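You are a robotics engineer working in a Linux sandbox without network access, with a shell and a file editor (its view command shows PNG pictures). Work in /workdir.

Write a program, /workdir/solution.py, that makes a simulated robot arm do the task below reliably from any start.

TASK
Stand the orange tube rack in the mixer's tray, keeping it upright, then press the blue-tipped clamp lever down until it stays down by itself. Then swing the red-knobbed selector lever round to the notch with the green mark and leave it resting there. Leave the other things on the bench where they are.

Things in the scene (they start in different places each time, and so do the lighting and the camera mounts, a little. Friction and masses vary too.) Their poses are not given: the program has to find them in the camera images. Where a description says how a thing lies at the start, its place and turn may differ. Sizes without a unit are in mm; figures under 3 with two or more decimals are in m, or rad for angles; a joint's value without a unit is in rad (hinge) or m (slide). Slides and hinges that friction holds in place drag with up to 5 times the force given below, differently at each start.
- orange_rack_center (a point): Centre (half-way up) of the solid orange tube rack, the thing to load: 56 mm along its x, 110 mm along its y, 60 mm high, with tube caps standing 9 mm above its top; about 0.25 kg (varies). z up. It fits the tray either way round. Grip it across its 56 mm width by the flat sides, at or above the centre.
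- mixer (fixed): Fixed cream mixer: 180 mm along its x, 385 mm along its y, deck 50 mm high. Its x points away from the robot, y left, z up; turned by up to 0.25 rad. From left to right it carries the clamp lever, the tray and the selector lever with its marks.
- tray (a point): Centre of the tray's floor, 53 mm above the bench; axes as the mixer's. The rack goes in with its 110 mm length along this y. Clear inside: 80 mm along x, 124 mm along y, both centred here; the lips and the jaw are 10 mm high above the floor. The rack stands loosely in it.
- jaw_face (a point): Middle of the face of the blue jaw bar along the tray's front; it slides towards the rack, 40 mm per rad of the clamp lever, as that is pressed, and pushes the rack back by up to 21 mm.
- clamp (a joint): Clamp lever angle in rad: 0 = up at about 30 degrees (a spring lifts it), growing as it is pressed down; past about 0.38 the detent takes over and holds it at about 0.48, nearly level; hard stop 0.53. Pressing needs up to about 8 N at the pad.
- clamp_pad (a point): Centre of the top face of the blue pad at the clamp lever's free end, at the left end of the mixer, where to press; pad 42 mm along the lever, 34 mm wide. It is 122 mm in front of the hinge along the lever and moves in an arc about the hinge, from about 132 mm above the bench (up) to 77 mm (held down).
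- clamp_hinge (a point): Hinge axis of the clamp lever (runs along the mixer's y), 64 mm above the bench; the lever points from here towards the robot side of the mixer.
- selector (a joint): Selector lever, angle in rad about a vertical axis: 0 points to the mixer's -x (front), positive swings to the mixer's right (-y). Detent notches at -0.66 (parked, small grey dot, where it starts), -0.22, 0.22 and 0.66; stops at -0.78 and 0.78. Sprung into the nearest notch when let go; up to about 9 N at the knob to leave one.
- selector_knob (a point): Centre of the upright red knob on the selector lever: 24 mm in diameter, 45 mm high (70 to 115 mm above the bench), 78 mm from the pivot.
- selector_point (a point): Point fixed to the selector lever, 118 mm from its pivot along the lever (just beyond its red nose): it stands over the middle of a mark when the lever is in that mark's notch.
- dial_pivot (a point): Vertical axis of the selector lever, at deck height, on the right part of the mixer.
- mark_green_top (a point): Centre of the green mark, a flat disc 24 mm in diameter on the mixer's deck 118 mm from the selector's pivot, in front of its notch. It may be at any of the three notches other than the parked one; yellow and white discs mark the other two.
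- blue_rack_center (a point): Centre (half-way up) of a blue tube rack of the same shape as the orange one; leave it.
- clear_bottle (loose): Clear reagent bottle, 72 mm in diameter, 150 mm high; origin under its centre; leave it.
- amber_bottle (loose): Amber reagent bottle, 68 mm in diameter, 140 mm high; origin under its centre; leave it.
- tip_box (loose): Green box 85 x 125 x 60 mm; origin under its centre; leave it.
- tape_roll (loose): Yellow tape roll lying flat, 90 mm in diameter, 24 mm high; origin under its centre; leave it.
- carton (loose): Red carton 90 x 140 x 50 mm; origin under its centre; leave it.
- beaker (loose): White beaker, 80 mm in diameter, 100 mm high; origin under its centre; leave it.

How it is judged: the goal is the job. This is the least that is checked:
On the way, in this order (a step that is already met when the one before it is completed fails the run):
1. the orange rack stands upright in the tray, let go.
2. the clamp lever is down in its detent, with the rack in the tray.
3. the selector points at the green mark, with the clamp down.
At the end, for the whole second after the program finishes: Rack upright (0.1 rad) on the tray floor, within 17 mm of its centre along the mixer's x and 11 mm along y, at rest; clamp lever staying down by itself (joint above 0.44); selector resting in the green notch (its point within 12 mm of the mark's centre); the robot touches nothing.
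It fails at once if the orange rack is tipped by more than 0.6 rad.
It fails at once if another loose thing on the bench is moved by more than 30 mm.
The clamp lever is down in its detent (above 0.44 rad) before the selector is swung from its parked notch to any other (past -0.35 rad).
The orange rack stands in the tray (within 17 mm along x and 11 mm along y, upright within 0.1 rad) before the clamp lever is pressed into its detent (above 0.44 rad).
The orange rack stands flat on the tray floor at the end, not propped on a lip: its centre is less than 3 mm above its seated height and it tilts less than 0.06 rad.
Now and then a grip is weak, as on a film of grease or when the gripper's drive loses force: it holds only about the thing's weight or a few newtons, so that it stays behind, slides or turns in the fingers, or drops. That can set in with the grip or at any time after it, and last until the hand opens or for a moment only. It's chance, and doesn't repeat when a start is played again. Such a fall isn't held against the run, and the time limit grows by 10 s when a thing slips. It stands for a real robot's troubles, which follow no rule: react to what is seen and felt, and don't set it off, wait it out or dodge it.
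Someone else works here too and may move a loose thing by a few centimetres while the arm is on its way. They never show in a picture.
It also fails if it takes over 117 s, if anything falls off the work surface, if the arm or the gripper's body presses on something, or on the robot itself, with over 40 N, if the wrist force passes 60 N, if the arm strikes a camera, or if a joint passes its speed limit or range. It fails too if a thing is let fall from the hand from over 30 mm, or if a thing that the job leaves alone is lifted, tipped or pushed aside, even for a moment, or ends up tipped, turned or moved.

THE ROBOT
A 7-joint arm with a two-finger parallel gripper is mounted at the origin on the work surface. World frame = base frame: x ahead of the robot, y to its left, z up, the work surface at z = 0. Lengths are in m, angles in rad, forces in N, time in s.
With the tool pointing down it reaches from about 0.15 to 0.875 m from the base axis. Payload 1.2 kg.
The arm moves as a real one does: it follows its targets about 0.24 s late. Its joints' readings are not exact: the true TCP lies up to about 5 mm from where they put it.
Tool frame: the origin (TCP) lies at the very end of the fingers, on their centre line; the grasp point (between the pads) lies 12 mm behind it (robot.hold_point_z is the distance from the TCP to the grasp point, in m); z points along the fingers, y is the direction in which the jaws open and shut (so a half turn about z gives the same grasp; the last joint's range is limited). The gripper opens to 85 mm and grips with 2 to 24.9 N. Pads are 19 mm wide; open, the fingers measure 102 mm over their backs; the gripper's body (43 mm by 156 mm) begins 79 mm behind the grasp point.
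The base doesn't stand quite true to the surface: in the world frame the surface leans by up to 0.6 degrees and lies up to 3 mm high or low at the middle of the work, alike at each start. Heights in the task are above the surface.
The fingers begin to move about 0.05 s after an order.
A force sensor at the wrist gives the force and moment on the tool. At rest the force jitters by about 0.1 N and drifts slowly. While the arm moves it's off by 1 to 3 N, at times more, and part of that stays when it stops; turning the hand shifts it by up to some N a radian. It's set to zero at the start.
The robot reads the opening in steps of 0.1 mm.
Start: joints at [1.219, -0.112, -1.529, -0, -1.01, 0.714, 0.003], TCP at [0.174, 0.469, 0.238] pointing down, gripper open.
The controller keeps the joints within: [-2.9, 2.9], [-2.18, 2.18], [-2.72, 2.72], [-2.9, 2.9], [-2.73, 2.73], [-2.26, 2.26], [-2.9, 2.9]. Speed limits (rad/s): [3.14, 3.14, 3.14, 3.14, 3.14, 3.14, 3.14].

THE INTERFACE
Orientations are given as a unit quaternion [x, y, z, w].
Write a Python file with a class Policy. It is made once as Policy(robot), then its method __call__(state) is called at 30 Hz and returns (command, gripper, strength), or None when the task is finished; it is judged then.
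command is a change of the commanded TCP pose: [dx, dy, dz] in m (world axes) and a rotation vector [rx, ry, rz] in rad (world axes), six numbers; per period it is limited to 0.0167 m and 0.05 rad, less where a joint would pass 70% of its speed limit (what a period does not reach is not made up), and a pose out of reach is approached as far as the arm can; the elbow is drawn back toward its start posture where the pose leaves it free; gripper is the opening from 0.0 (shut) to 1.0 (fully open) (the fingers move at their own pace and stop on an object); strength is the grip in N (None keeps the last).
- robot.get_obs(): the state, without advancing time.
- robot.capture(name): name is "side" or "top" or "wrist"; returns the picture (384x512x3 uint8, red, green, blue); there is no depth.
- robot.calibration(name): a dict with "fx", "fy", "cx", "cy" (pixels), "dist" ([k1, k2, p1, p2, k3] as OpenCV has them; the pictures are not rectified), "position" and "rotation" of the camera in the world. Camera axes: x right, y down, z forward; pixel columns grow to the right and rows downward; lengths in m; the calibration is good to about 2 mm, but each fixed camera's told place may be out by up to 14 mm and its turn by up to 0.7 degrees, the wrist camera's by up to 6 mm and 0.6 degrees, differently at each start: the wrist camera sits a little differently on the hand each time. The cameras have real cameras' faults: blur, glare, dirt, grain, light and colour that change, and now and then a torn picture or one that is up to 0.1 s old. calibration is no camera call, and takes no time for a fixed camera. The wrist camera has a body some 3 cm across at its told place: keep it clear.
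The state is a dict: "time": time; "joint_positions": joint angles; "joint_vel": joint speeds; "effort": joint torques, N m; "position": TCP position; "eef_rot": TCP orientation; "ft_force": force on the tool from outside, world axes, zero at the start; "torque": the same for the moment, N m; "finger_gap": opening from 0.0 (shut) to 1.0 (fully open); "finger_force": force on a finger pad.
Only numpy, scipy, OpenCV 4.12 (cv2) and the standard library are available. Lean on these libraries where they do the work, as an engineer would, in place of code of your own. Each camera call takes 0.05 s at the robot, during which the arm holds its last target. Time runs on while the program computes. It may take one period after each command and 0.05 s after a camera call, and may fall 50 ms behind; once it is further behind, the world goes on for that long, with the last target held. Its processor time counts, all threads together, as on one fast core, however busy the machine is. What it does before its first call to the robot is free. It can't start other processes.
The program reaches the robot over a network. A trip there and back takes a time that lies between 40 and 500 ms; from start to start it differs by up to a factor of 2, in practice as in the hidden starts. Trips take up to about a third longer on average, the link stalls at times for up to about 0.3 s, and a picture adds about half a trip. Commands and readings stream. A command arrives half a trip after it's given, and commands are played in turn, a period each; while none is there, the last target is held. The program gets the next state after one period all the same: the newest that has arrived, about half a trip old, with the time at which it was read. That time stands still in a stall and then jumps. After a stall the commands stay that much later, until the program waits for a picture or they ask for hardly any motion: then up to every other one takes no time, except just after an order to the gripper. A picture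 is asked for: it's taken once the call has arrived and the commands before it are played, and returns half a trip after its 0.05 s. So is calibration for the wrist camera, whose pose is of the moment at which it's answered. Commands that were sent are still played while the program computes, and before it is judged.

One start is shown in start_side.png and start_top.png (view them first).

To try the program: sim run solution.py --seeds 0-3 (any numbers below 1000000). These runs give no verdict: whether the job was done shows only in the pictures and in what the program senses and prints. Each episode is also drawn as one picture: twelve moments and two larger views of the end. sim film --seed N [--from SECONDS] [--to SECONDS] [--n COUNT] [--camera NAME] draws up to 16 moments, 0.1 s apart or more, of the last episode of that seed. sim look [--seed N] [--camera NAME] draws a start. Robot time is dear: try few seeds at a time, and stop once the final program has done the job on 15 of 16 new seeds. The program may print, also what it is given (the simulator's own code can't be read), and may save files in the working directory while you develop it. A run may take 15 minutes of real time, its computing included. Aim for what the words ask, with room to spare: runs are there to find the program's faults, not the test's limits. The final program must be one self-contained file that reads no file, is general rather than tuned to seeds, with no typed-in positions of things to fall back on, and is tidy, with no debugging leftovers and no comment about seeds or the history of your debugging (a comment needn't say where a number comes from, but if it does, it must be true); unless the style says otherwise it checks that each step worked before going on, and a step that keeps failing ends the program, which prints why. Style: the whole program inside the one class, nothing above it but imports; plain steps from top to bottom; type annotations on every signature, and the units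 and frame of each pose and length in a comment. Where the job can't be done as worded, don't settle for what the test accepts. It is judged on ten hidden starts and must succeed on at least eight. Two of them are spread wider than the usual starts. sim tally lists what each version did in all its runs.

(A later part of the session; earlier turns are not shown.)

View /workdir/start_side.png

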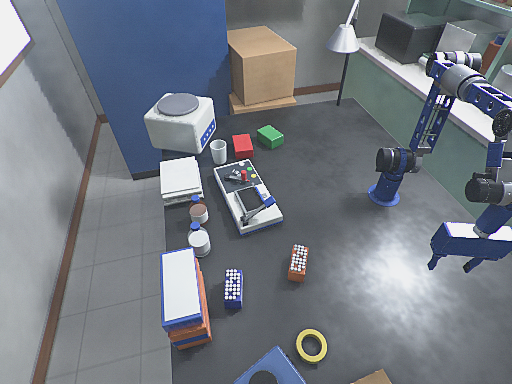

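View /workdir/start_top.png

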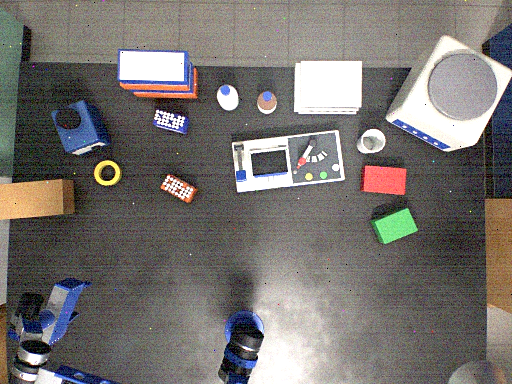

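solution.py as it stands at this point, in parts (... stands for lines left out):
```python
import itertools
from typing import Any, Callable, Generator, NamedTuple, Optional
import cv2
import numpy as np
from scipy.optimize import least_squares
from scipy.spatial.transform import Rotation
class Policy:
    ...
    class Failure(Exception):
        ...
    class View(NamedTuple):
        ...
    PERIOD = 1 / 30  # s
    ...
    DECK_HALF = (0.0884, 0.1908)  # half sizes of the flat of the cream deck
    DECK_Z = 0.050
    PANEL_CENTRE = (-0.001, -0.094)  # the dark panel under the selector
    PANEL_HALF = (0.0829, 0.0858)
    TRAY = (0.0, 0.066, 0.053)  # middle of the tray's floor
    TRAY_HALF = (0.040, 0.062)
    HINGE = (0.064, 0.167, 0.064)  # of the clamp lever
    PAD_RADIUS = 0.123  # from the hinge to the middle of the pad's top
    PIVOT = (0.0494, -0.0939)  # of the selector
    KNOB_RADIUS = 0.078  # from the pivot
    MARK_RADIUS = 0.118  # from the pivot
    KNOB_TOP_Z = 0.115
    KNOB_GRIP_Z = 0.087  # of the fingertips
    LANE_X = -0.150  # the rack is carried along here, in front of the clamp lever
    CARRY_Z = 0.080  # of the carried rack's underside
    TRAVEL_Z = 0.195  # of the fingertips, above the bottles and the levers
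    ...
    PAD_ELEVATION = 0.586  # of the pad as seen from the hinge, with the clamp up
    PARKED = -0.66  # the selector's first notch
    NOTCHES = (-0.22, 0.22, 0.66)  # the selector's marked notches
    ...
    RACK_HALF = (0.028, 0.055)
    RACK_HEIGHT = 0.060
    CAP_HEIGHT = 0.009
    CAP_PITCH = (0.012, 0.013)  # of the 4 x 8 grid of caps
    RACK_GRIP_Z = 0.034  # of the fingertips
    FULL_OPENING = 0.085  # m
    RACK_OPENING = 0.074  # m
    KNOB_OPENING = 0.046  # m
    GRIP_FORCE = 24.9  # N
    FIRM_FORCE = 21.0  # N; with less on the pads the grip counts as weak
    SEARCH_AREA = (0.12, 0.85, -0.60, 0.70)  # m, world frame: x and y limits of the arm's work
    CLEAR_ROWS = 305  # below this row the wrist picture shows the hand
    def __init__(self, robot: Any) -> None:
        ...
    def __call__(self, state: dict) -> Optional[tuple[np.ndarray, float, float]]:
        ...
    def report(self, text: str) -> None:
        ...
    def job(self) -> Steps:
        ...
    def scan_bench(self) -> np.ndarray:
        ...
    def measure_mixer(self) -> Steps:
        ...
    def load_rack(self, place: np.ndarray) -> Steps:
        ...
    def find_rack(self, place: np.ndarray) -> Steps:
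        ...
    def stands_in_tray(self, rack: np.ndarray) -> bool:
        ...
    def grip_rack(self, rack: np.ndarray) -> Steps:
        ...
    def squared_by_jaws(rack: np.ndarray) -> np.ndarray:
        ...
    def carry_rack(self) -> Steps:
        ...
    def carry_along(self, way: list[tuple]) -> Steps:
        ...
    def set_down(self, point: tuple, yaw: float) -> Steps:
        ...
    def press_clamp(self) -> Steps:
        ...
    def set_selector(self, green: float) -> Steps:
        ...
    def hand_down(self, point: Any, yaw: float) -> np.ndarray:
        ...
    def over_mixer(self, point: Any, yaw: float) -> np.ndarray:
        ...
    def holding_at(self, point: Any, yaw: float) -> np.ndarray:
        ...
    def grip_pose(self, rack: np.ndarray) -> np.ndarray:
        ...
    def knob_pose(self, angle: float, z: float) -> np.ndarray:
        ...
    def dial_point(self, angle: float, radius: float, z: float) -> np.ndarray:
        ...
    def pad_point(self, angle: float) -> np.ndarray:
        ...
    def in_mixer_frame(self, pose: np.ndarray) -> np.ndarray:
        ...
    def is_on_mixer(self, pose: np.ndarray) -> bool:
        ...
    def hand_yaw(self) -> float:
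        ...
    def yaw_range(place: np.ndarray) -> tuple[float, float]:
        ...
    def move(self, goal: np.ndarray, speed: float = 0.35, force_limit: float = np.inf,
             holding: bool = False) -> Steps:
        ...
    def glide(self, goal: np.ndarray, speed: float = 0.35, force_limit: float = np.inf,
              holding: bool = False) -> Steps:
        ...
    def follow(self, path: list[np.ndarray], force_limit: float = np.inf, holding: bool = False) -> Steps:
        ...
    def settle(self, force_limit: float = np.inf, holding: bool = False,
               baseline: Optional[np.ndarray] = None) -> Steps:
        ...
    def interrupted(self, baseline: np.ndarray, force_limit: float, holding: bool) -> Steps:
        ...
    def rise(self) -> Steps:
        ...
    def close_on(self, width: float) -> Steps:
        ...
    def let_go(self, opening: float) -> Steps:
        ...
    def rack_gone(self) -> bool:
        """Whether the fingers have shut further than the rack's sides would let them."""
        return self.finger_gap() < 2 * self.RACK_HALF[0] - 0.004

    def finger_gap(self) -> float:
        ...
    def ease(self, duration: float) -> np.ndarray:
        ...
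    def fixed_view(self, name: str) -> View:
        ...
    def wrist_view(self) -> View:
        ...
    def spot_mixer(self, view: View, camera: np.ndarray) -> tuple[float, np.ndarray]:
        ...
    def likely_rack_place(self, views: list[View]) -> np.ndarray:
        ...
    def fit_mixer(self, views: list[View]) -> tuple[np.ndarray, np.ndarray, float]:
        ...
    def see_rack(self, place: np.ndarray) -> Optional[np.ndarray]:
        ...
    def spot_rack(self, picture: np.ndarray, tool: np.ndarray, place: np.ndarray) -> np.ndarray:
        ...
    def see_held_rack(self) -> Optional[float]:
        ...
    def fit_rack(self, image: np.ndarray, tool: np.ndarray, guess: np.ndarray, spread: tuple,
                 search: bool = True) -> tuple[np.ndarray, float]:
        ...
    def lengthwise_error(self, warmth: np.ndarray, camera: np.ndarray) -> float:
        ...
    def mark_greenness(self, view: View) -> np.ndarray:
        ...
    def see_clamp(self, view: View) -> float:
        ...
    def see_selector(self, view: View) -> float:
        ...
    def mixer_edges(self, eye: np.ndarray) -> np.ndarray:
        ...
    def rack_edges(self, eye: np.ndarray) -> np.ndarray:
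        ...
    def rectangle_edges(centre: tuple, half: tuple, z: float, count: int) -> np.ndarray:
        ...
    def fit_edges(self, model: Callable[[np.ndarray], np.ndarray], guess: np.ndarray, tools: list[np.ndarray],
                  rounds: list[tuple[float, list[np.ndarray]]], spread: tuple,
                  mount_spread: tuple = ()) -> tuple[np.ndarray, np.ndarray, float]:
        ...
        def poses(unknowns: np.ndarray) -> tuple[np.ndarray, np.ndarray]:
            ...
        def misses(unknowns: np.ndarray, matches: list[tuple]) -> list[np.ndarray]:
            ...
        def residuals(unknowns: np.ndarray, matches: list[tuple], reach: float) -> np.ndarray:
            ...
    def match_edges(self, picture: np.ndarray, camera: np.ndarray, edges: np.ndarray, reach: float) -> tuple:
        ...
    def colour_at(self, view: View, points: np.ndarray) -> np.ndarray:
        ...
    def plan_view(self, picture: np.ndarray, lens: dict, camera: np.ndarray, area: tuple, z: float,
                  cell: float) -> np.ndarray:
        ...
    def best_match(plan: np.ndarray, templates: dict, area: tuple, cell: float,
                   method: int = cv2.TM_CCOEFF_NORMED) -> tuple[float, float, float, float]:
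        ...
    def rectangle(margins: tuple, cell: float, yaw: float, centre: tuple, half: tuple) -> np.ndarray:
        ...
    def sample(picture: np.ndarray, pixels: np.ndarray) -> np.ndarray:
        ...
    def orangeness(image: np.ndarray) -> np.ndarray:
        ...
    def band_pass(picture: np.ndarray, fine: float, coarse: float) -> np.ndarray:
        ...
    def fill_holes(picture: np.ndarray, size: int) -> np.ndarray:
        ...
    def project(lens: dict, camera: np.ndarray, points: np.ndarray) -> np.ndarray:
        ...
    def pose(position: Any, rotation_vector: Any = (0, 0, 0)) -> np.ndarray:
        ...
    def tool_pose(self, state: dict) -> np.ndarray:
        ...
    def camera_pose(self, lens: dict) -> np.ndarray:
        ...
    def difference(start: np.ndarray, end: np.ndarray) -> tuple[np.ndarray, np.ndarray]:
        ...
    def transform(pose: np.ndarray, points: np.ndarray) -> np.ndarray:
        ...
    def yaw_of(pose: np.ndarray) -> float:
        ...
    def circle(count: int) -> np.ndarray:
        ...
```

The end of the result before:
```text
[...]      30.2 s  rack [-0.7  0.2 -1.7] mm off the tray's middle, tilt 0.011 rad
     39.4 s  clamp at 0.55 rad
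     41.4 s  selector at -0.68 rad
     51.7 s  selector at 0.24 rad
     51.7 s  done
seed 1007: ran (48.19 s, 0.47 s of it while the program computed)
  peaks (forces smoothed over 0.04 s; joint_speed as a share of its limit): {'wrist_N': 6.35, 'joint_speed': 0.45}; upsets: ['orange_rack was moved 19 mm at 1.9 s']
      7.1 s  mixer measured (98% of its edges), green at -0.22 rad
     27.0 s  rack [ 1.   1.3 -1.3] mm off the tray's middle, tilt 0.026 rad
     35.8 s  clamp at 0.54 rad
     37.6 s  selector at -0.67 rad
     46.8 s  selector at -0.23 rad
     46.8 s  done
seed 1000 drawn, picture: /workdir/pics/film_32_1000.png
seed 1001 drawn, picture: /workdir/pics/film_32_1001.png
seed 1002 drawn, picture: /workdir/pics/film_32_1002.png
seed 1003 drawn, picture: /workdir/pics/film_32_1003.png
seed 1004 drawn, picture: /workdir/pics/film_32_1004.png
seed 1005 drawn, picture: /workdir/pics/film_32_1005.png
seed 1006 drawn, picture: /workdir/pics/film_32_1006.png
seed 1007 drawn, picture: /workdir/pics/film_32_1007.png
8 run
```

```bash
cd /workdir; python3 - <<'E'
s=open('solution.py').read()
a='''        """Whether the fingers have shut further than the rack's sides would let them."""
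        return self.finger_gap() < 2 * self.RACK_HALF[0] - 0.004
'''
assert a in s
s=s.replace(a,'''        """Whether the fingers have shut further than they could on the rack, or on its caps."""
        return self.finger_gap() < 3 * self.CAP_PITCH[0]
''')
open('solution.py','w').write(s)
E
cat > mont.py <<'E'
import cv2,numpy as np,glob,sys
o=[]
for s in range(int(sys.argv[1]),int(sys.argv[2])+1):
    im=cv2.imread(sorted(glob.glob(f'pics/film_*_{s}.png'))[-1]); a=np.hstack([im[690:940,0:440],cv2.resize(im[760:1040,680:1120],(393,250))]); cv2.putText(a,str(s),(5,240),0,.7,(0,255,255),2); o.append(a)
cv2.imwrite('d/a.png',np.vstack([np.hstack(o[i:i+2]) for i in range(0,len(o),2)]))
E
python3 mont.py 1000 1007
```

View /workdir/d/a.png

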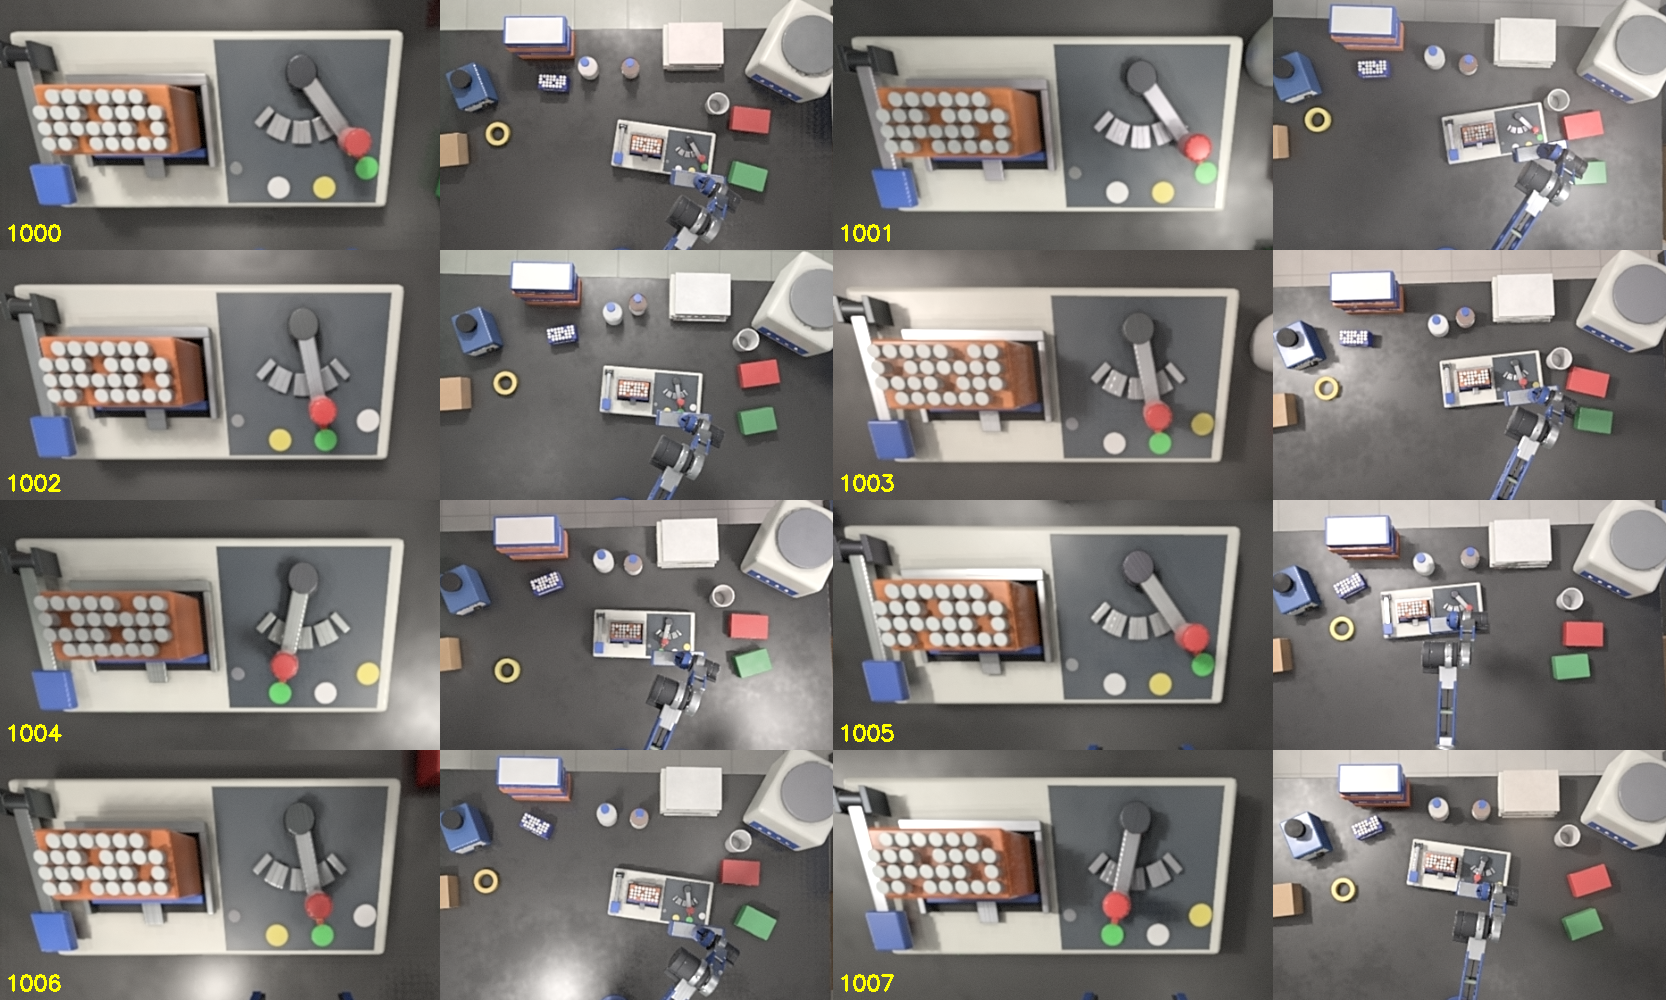

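```bash
cd /workdir; sim run solution.py --seeds 2000-2007 | grep -v "printed\|drawn\|selector at -0.6"; sim run solution.py --seeds 2008-2015 | grep -v "printed\|drawn\|selector at -0.6"; python3 mont.py 2000 2015; sim tally | tail -4
```

View /workdir/d/a.png

```text
seed 2000: ran (64.88 s, 0.71 s of it while the program computed)
  peaks (forces smoothed over 0.04 s; joint_speed as a share of its limit): {'wrist_N': 6.2, 'joint_speed': 0.44}; upsets: ['orange_rack was moved 18 mm at 10.0 s']
      8.2 s  mixer measured (95% of its edges), green at 0.22 rad
     18.8 s  the grip is weak; setting the rack down
     42.2 s  rack [-0.6  1.4 -0.5] mm off the tray's middle, tilt 0.016 rad
     51.0 s  clamp at 0.49 rad
     63.5 s  selector at 0.24 rad
     63.5 s  done
seed 2001: ran (68.18 s, 0.53 s of it while the program computed)
  peaks (forces smoothed over 0.04 s; joint_speed as a share of its limit): {'wrist_N': 6.44, 'joint_speed': 0.48}
      8.9 s  mixer measured (96% of its edges), green at 0.66 rad
     19.3 s  the grip is not sound
     43.8 s  rack [-1.4  0.9 -1.3] mm off the tray's middle, tilt 0.016 rad
     52.9 s  clamp at 0.52 rad
     66.7 s  selector at 0.69 rad
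     66.7 s  done
seed 2002: ran (50.48 s, 0.4 s of it while the program computed)
  peaks (forces smoothed over 0.04 s; joint_speed as a share of its limit): {'wrist_N': 6.4, 'joint_speed': 0.44}
      7.6 s  mixer measured (95% of its edges), green at -0.22 rad
     28.2 s  rack [ 0.1 -0.4 -0.7] mm off the tray's middle, tilt 0.016 rad
     37.6 s  clamp at 0.52 rad
     49.1 s  selector at -0.24 rad
     49.1 s  done
seed 2003: ran (57.49 s, 0.46 s of it while the program computed)
  peaks (forces smoothed over 0.04 s; joint_speed as a share of its limit): {'wrist_N': 6.55, 'joint_speed': 0.44}
      9.1 s  mixer measured (95% of its edges), green at -0.22 rad
     33.5 s  rack [-1.   0.5 -1.7] mm off the tray's middle, tilt 0.009 rad
     43.0 s  clamp at 0.52 rad
     56.0 s  selector at -0.23 rad
     56.0 s  done
seed 2004: ran (71.88 s, 1.82 s of it while the program computed)
  peaks (forces smoothed over 0.04 s; joint_speed as a share of its limit): {'wrist_N': 6.39, 'joint_speed': 0.54}; upsets: ['orange_rack was moved 35 mm at 10.3 s']
      8.3 s  mixer measured (97% of its edges), green at 0.66 rad
     15.0 s  lost sight of the rack
     20.3 s  no rack in sight; scanning the bench
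     48.4 s  rack [ 0.3 -1.8 -2.4] mm off the tray's middle, tilt 0.015 rad
     57.4 s  clamp at 0.54 rad
     59.3 s  selector at -0.70 rad
     70.5 s  selector at 0.68 rad
     70.5 s  done
seed 2005: ran (58.71 s, 0.47 s of it while the program computed)
  peaks (forces smoothed over 0.04 s; joint_speed as a share of its limit): {'wrist_N': 6.37, 'joint_speed': 0.44}; upsets: ['orange_rack was moved 27 mm at 11.8 s']
      9.2 s  mixer measured (95% of its edges), green at 0.66 rad
     33.3 s  rack [-1.9 -0.1 -2.3] mm off the tray's middle, tilt 0.012 rad
     42.8 s  clamp at 0.57 rad
     57.2 s  selector at 0.68 rad
     57.2 s  done
seed 2006: ran (52.99 s, 0.39 s of it while the program computed)
  peaks (forces smoothed over 0.04 s; joint_speed as a share of its limit): {'wrist_N': 6.22, 'joint_speed': 0.45}; upsets: ['orange_rack was moved 24 mm at 3.0 s']
      8.3 s  mixer measured (97% of its edges), green at -0.22 rad
     30.8 s  rack [-1.3 -0.3 -3.8] mm off the tray's middle, tilt 0.002 rad
     39.7 s  clamp at 0.50 rad
     51.6 s  selector at -0.24 rad
     51.6 s  done
seed 2007: ran (52.91 s, 0.47 s of it while the program computed)
  peaks (forces smoothed over 0.04 s; joint_speed as a share of its limit): {'wrist_N': 6.44, 'joint_speed': 0.53}; upsets: ['orange_rack was moved 34 mm at 2.7 s']
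      8.2 s  mixer measured (83% of its edges), green at -0.22 rad
     30.9 s  rack [-1.   0.1 -0.3] mm off the tray's middle, tilt 0.012 rad
     39.9 s  clamp at 0.50 rad
     51.4 s  selector at -0.22 rad
     51.4 s  done
8 run
seed 2008: ran (51.03 s, 0.46 s of it while the program computed)
  peaks (forces smoothed over 0.04 s; joint_speed as a share of its limit): {'wrist_N': 6.25, 'joint_speed': 0.45}
      7.8 s  mixer measured (92% of its edges), green at 0.22 rad
     28.6 s  rack [-0.3  1.7  0.4] mm off the tray's middle, tilt 0.010 rad
     37.4 s  clamp at 0.52 rad
     49.6 s  selector at 0.24 rad
     49.6 s  done
seed 2009: ran (51.67 s, 0.32 s of it while the program computed)
  peaks (forces smoothed over 0.04 s; joint_speed as a share of its limit): {'wrist_N': 6.25, 'joint_speed': 0.45}; upsets: ['orange_rack was moved 31 mm at 10.2 s']
      7.8 s  mixer measured (95% of its edges), green at 0.66 rad
     28.8 s  rack [-0.3 -0.4 -2.1] mm off the tray's middle, tilt 0.003 rad
     37.4 s  clamp at 0.53 rad
     50.3 s  selector at 0.68 rad
     50.3 s  done
seed 2010: ran (51.1 s, 0.43 s of it while the program computed)
  peaks (forces smoothed over 0.04 s; joint_speed as a share of its limit): {'wrist_N': 7.38, 'joint_speed': 0.46}
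      7.1 s  mixer measured (96% of its edges), green at 0.66 rad
     28.1 s  rack [-1.2 -0.6 -2.4] mm off the tray's middle, tilt 0.008 rad
     36.7 s  clamp at 0.58 rad
     49.7 s  selector at 0.68 rad
     49.7 s  done
seed 2011: ran (60.12 s, 0.41 s of it while the program computed)
  peaks (forces smoothed over 0.04 s; joint_speed as a share of its limit): {'wrist_N': 8.21, 'joint_speed': 0.43}; upsets: ['orange_rack was moved 30 mm at 12.9 s']
      9.3 s  mixer measured (95% of its edges), green at 0.66 rad
     34.7 s  rack [-0.2 -0.4 -1.4] mm off the tray's middle, tilt 0.014 rad
     44.1 s  clamp at 0.56 rad
     58.6 s  selector at 0.68 rad
     58.6 s  done
seed 2012: ran (56.78 s, 0.28 s of it while the program computed)
  peaks (forces smoothed over 0.04 s; joint_speed as a share of its limit): {'wrist_N': 6.79, 'joint_speed': 0.45}
      8.3 s  mixer measured (97% of its edges), green at 0.66 rad
     31.8 s  rack [-1.3 -0.  -0.8] mm off the tray's middle, tilt 0.003 rad
     41.0 s  clamp at 0.45 rad
     55.3 s  selector at 0.68 rad
     55.3 s  done
seed 2013: ran (55.88 s, 0.53 s of it while the program computed)
  peaks (forces smoothed over 0.04 s; joint_speed as a share of its limit): {'wrist_N': 6.63, 'joint_speed': 0.43}; upsets: ['orange_rack was moved 24 mm at 2.7 s']
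      8.7 s  mixer measured (97% of its edges), green at 0.66 rad
     31.4 s  rack [-1.4  0.7 -2.7] mm off the tray's middle, tilt 0.005 rad
     40.5 s  clamp at 0.53 rad
     54.4 s  selector at 0.69 rad
     54.4 s  done
seed 2014: ran (53.82 s, 0.3 s of it while the program computed)
  peaks (forces smoothed over 0.04 s; joint_speed as a share of its limit): {'wrist_N': 8.09, 'joint_speed': 0.57}; upsets: ['orange_rack was moved 28 mm at 2.3 s']
      7.8 s  mixer measured (96% of its edges), green at 0.66 rad
     30.0 s  rack [-2.   1.3 -1.8] mm off the tray's middle, tilt 0.017 rad
     39.1 s  clamp at 0.50 rad
     52.4 s  selector at 0.68 rad
     52.4 s  done
seed 2015: ran (63.22 s, 1.27 s of it while the program computed)
  peaks (forces smoothed over 0.04 s; joint_speed as a share of its limit): {'wrist_N': 6.4, 'joint_speed': 0.43}; upsets: ['orange_rack was moved 31 mm at 10.3 s']
      7.9 s  mixer measured (92% of its edges), green at 0.22 rad
     18.1 s  the grip is weak; setting the rack down
     41.4 s  rack [-0.5  0.4 -3.4] mm off the tray's middle, tilt 0.025 rad
     50.0 s  clamp at 0.51 rad
     61.8 s  selector at 0.25 rad
     61.8 s  done
8 run
version 10, devi.py: 1 runs, on seeds 15; peak wrist force 12 N, highest fall 1 mm, largest shift of a thing to be left alone 0 mm
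version 11, devi.py: 1 runs, on seeds 16; peak wrist force 16 N, highest fall 0 mm, largest shift of a thing to be left alone 0 mm
version 12, solution.py: 8 runs, on seeds 1000-1007; peak wrist force 9 N, highest fall 1 mm, largest shift of a thing to be left alone 0 mm
version 13, solution.py as it stands: 16 runs, on seeds 2000-2015; peak wrist force 8 N, highest fall 0 mm, largest shift of a thing to be left alone 0 mm
```

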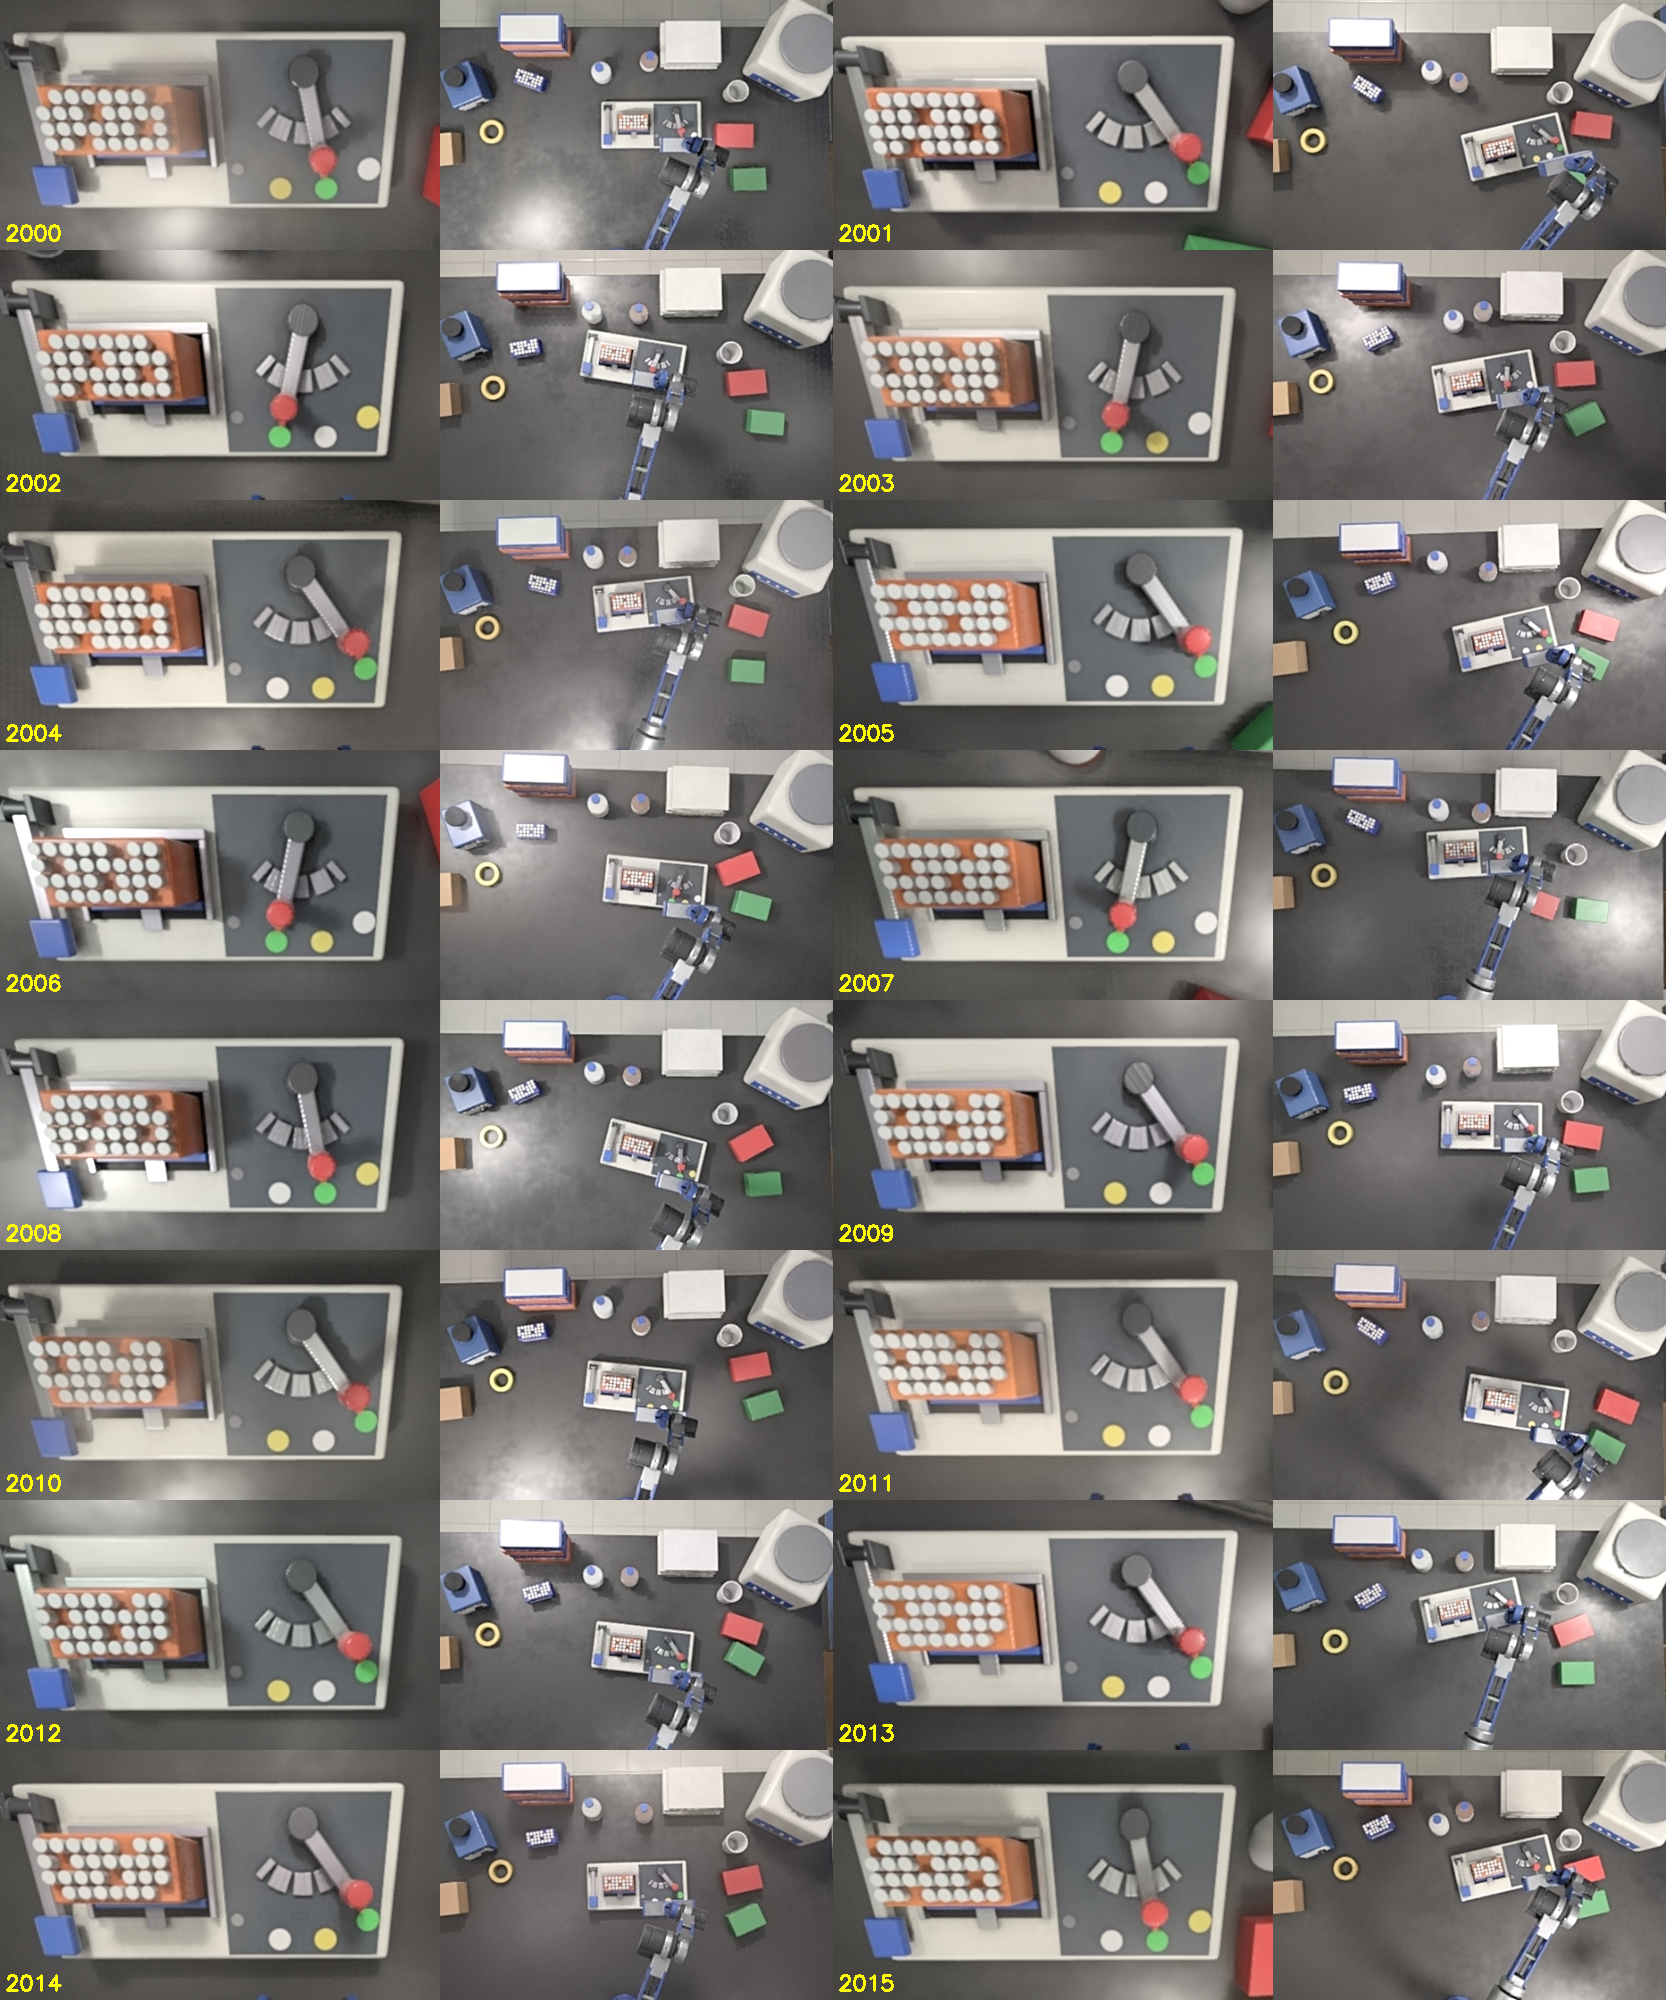

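```bash
cd /workdir; sim tally; grep -n -i "seed\|debug\|open(" solution.py
```

```text
versions 1-1: 2 runs
version 2, probe2.py: 1 runs, on seeds 1; peak wrist force 2 N, highest fall 0 mm, largest shift of a thing to be left alone 0 mm
version 3, probe3.py: 3 runs, on seeds 9,11,19; peak wrist force 2 N, highest fall 0 mm, largest shift of a thing to be left alone 0 mm
version 4, dev.py: 1 runs, on seeds 0; peak wrist force 7 N, highest fall 0 mm, largest shift of a thing to be left alone 0 mm
version 5, dev.py: 4 runs, on seeds 1-4; peak wrist force 8 N, highest fall 0 mm, largest shift of a thing to be left alone 0 mm
version 6, dev.py: 8 runs, on seeds 5-12; peak wrist force 8 N, highest fall 1 mm, largest shift of a thing to be left alone 0 mm
version 7, devi.py: 1 runs, on seeds 13; peak wrist force 6 N, highest fall 61 mm, largest shift of a thing to be left alone 0 mm
version 8, devi.py: 1 runs, on seeds 14; peak wrist force 6 N, highest fall 15 mm, largest shift of a thing to be left alone 0 mm
version 9, devi.py: 1 runs, on seeds 15; peak wrist force 12 N, highest fall 1 mm, largest shift of a thing to be left alone 0 mm
version 10, devi.py: 1 runs, on seeds 15; peak wrist force 12 N, highest fall 1 mm, largest shift of a thing to be left alone 0 mm
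version 11, devi.py: 1 runs, on seeds 16; peak wrist force 16 N, highest fall 0 mm, largest shift of a thing to be left alone 0 mm
version 12, solution.py: 8 runs, on seeds 1000-1007; peak wrist force 9 N, highest fall 1 mm, largest shift of a thing to be left alone 0 mm
version 13, solution.py as it stands: 16 runs, on seeds 2000-2015; peak wrist force 8 N, highest fall 0 mm, largest shift of a thing to be left alone 0 mm
```

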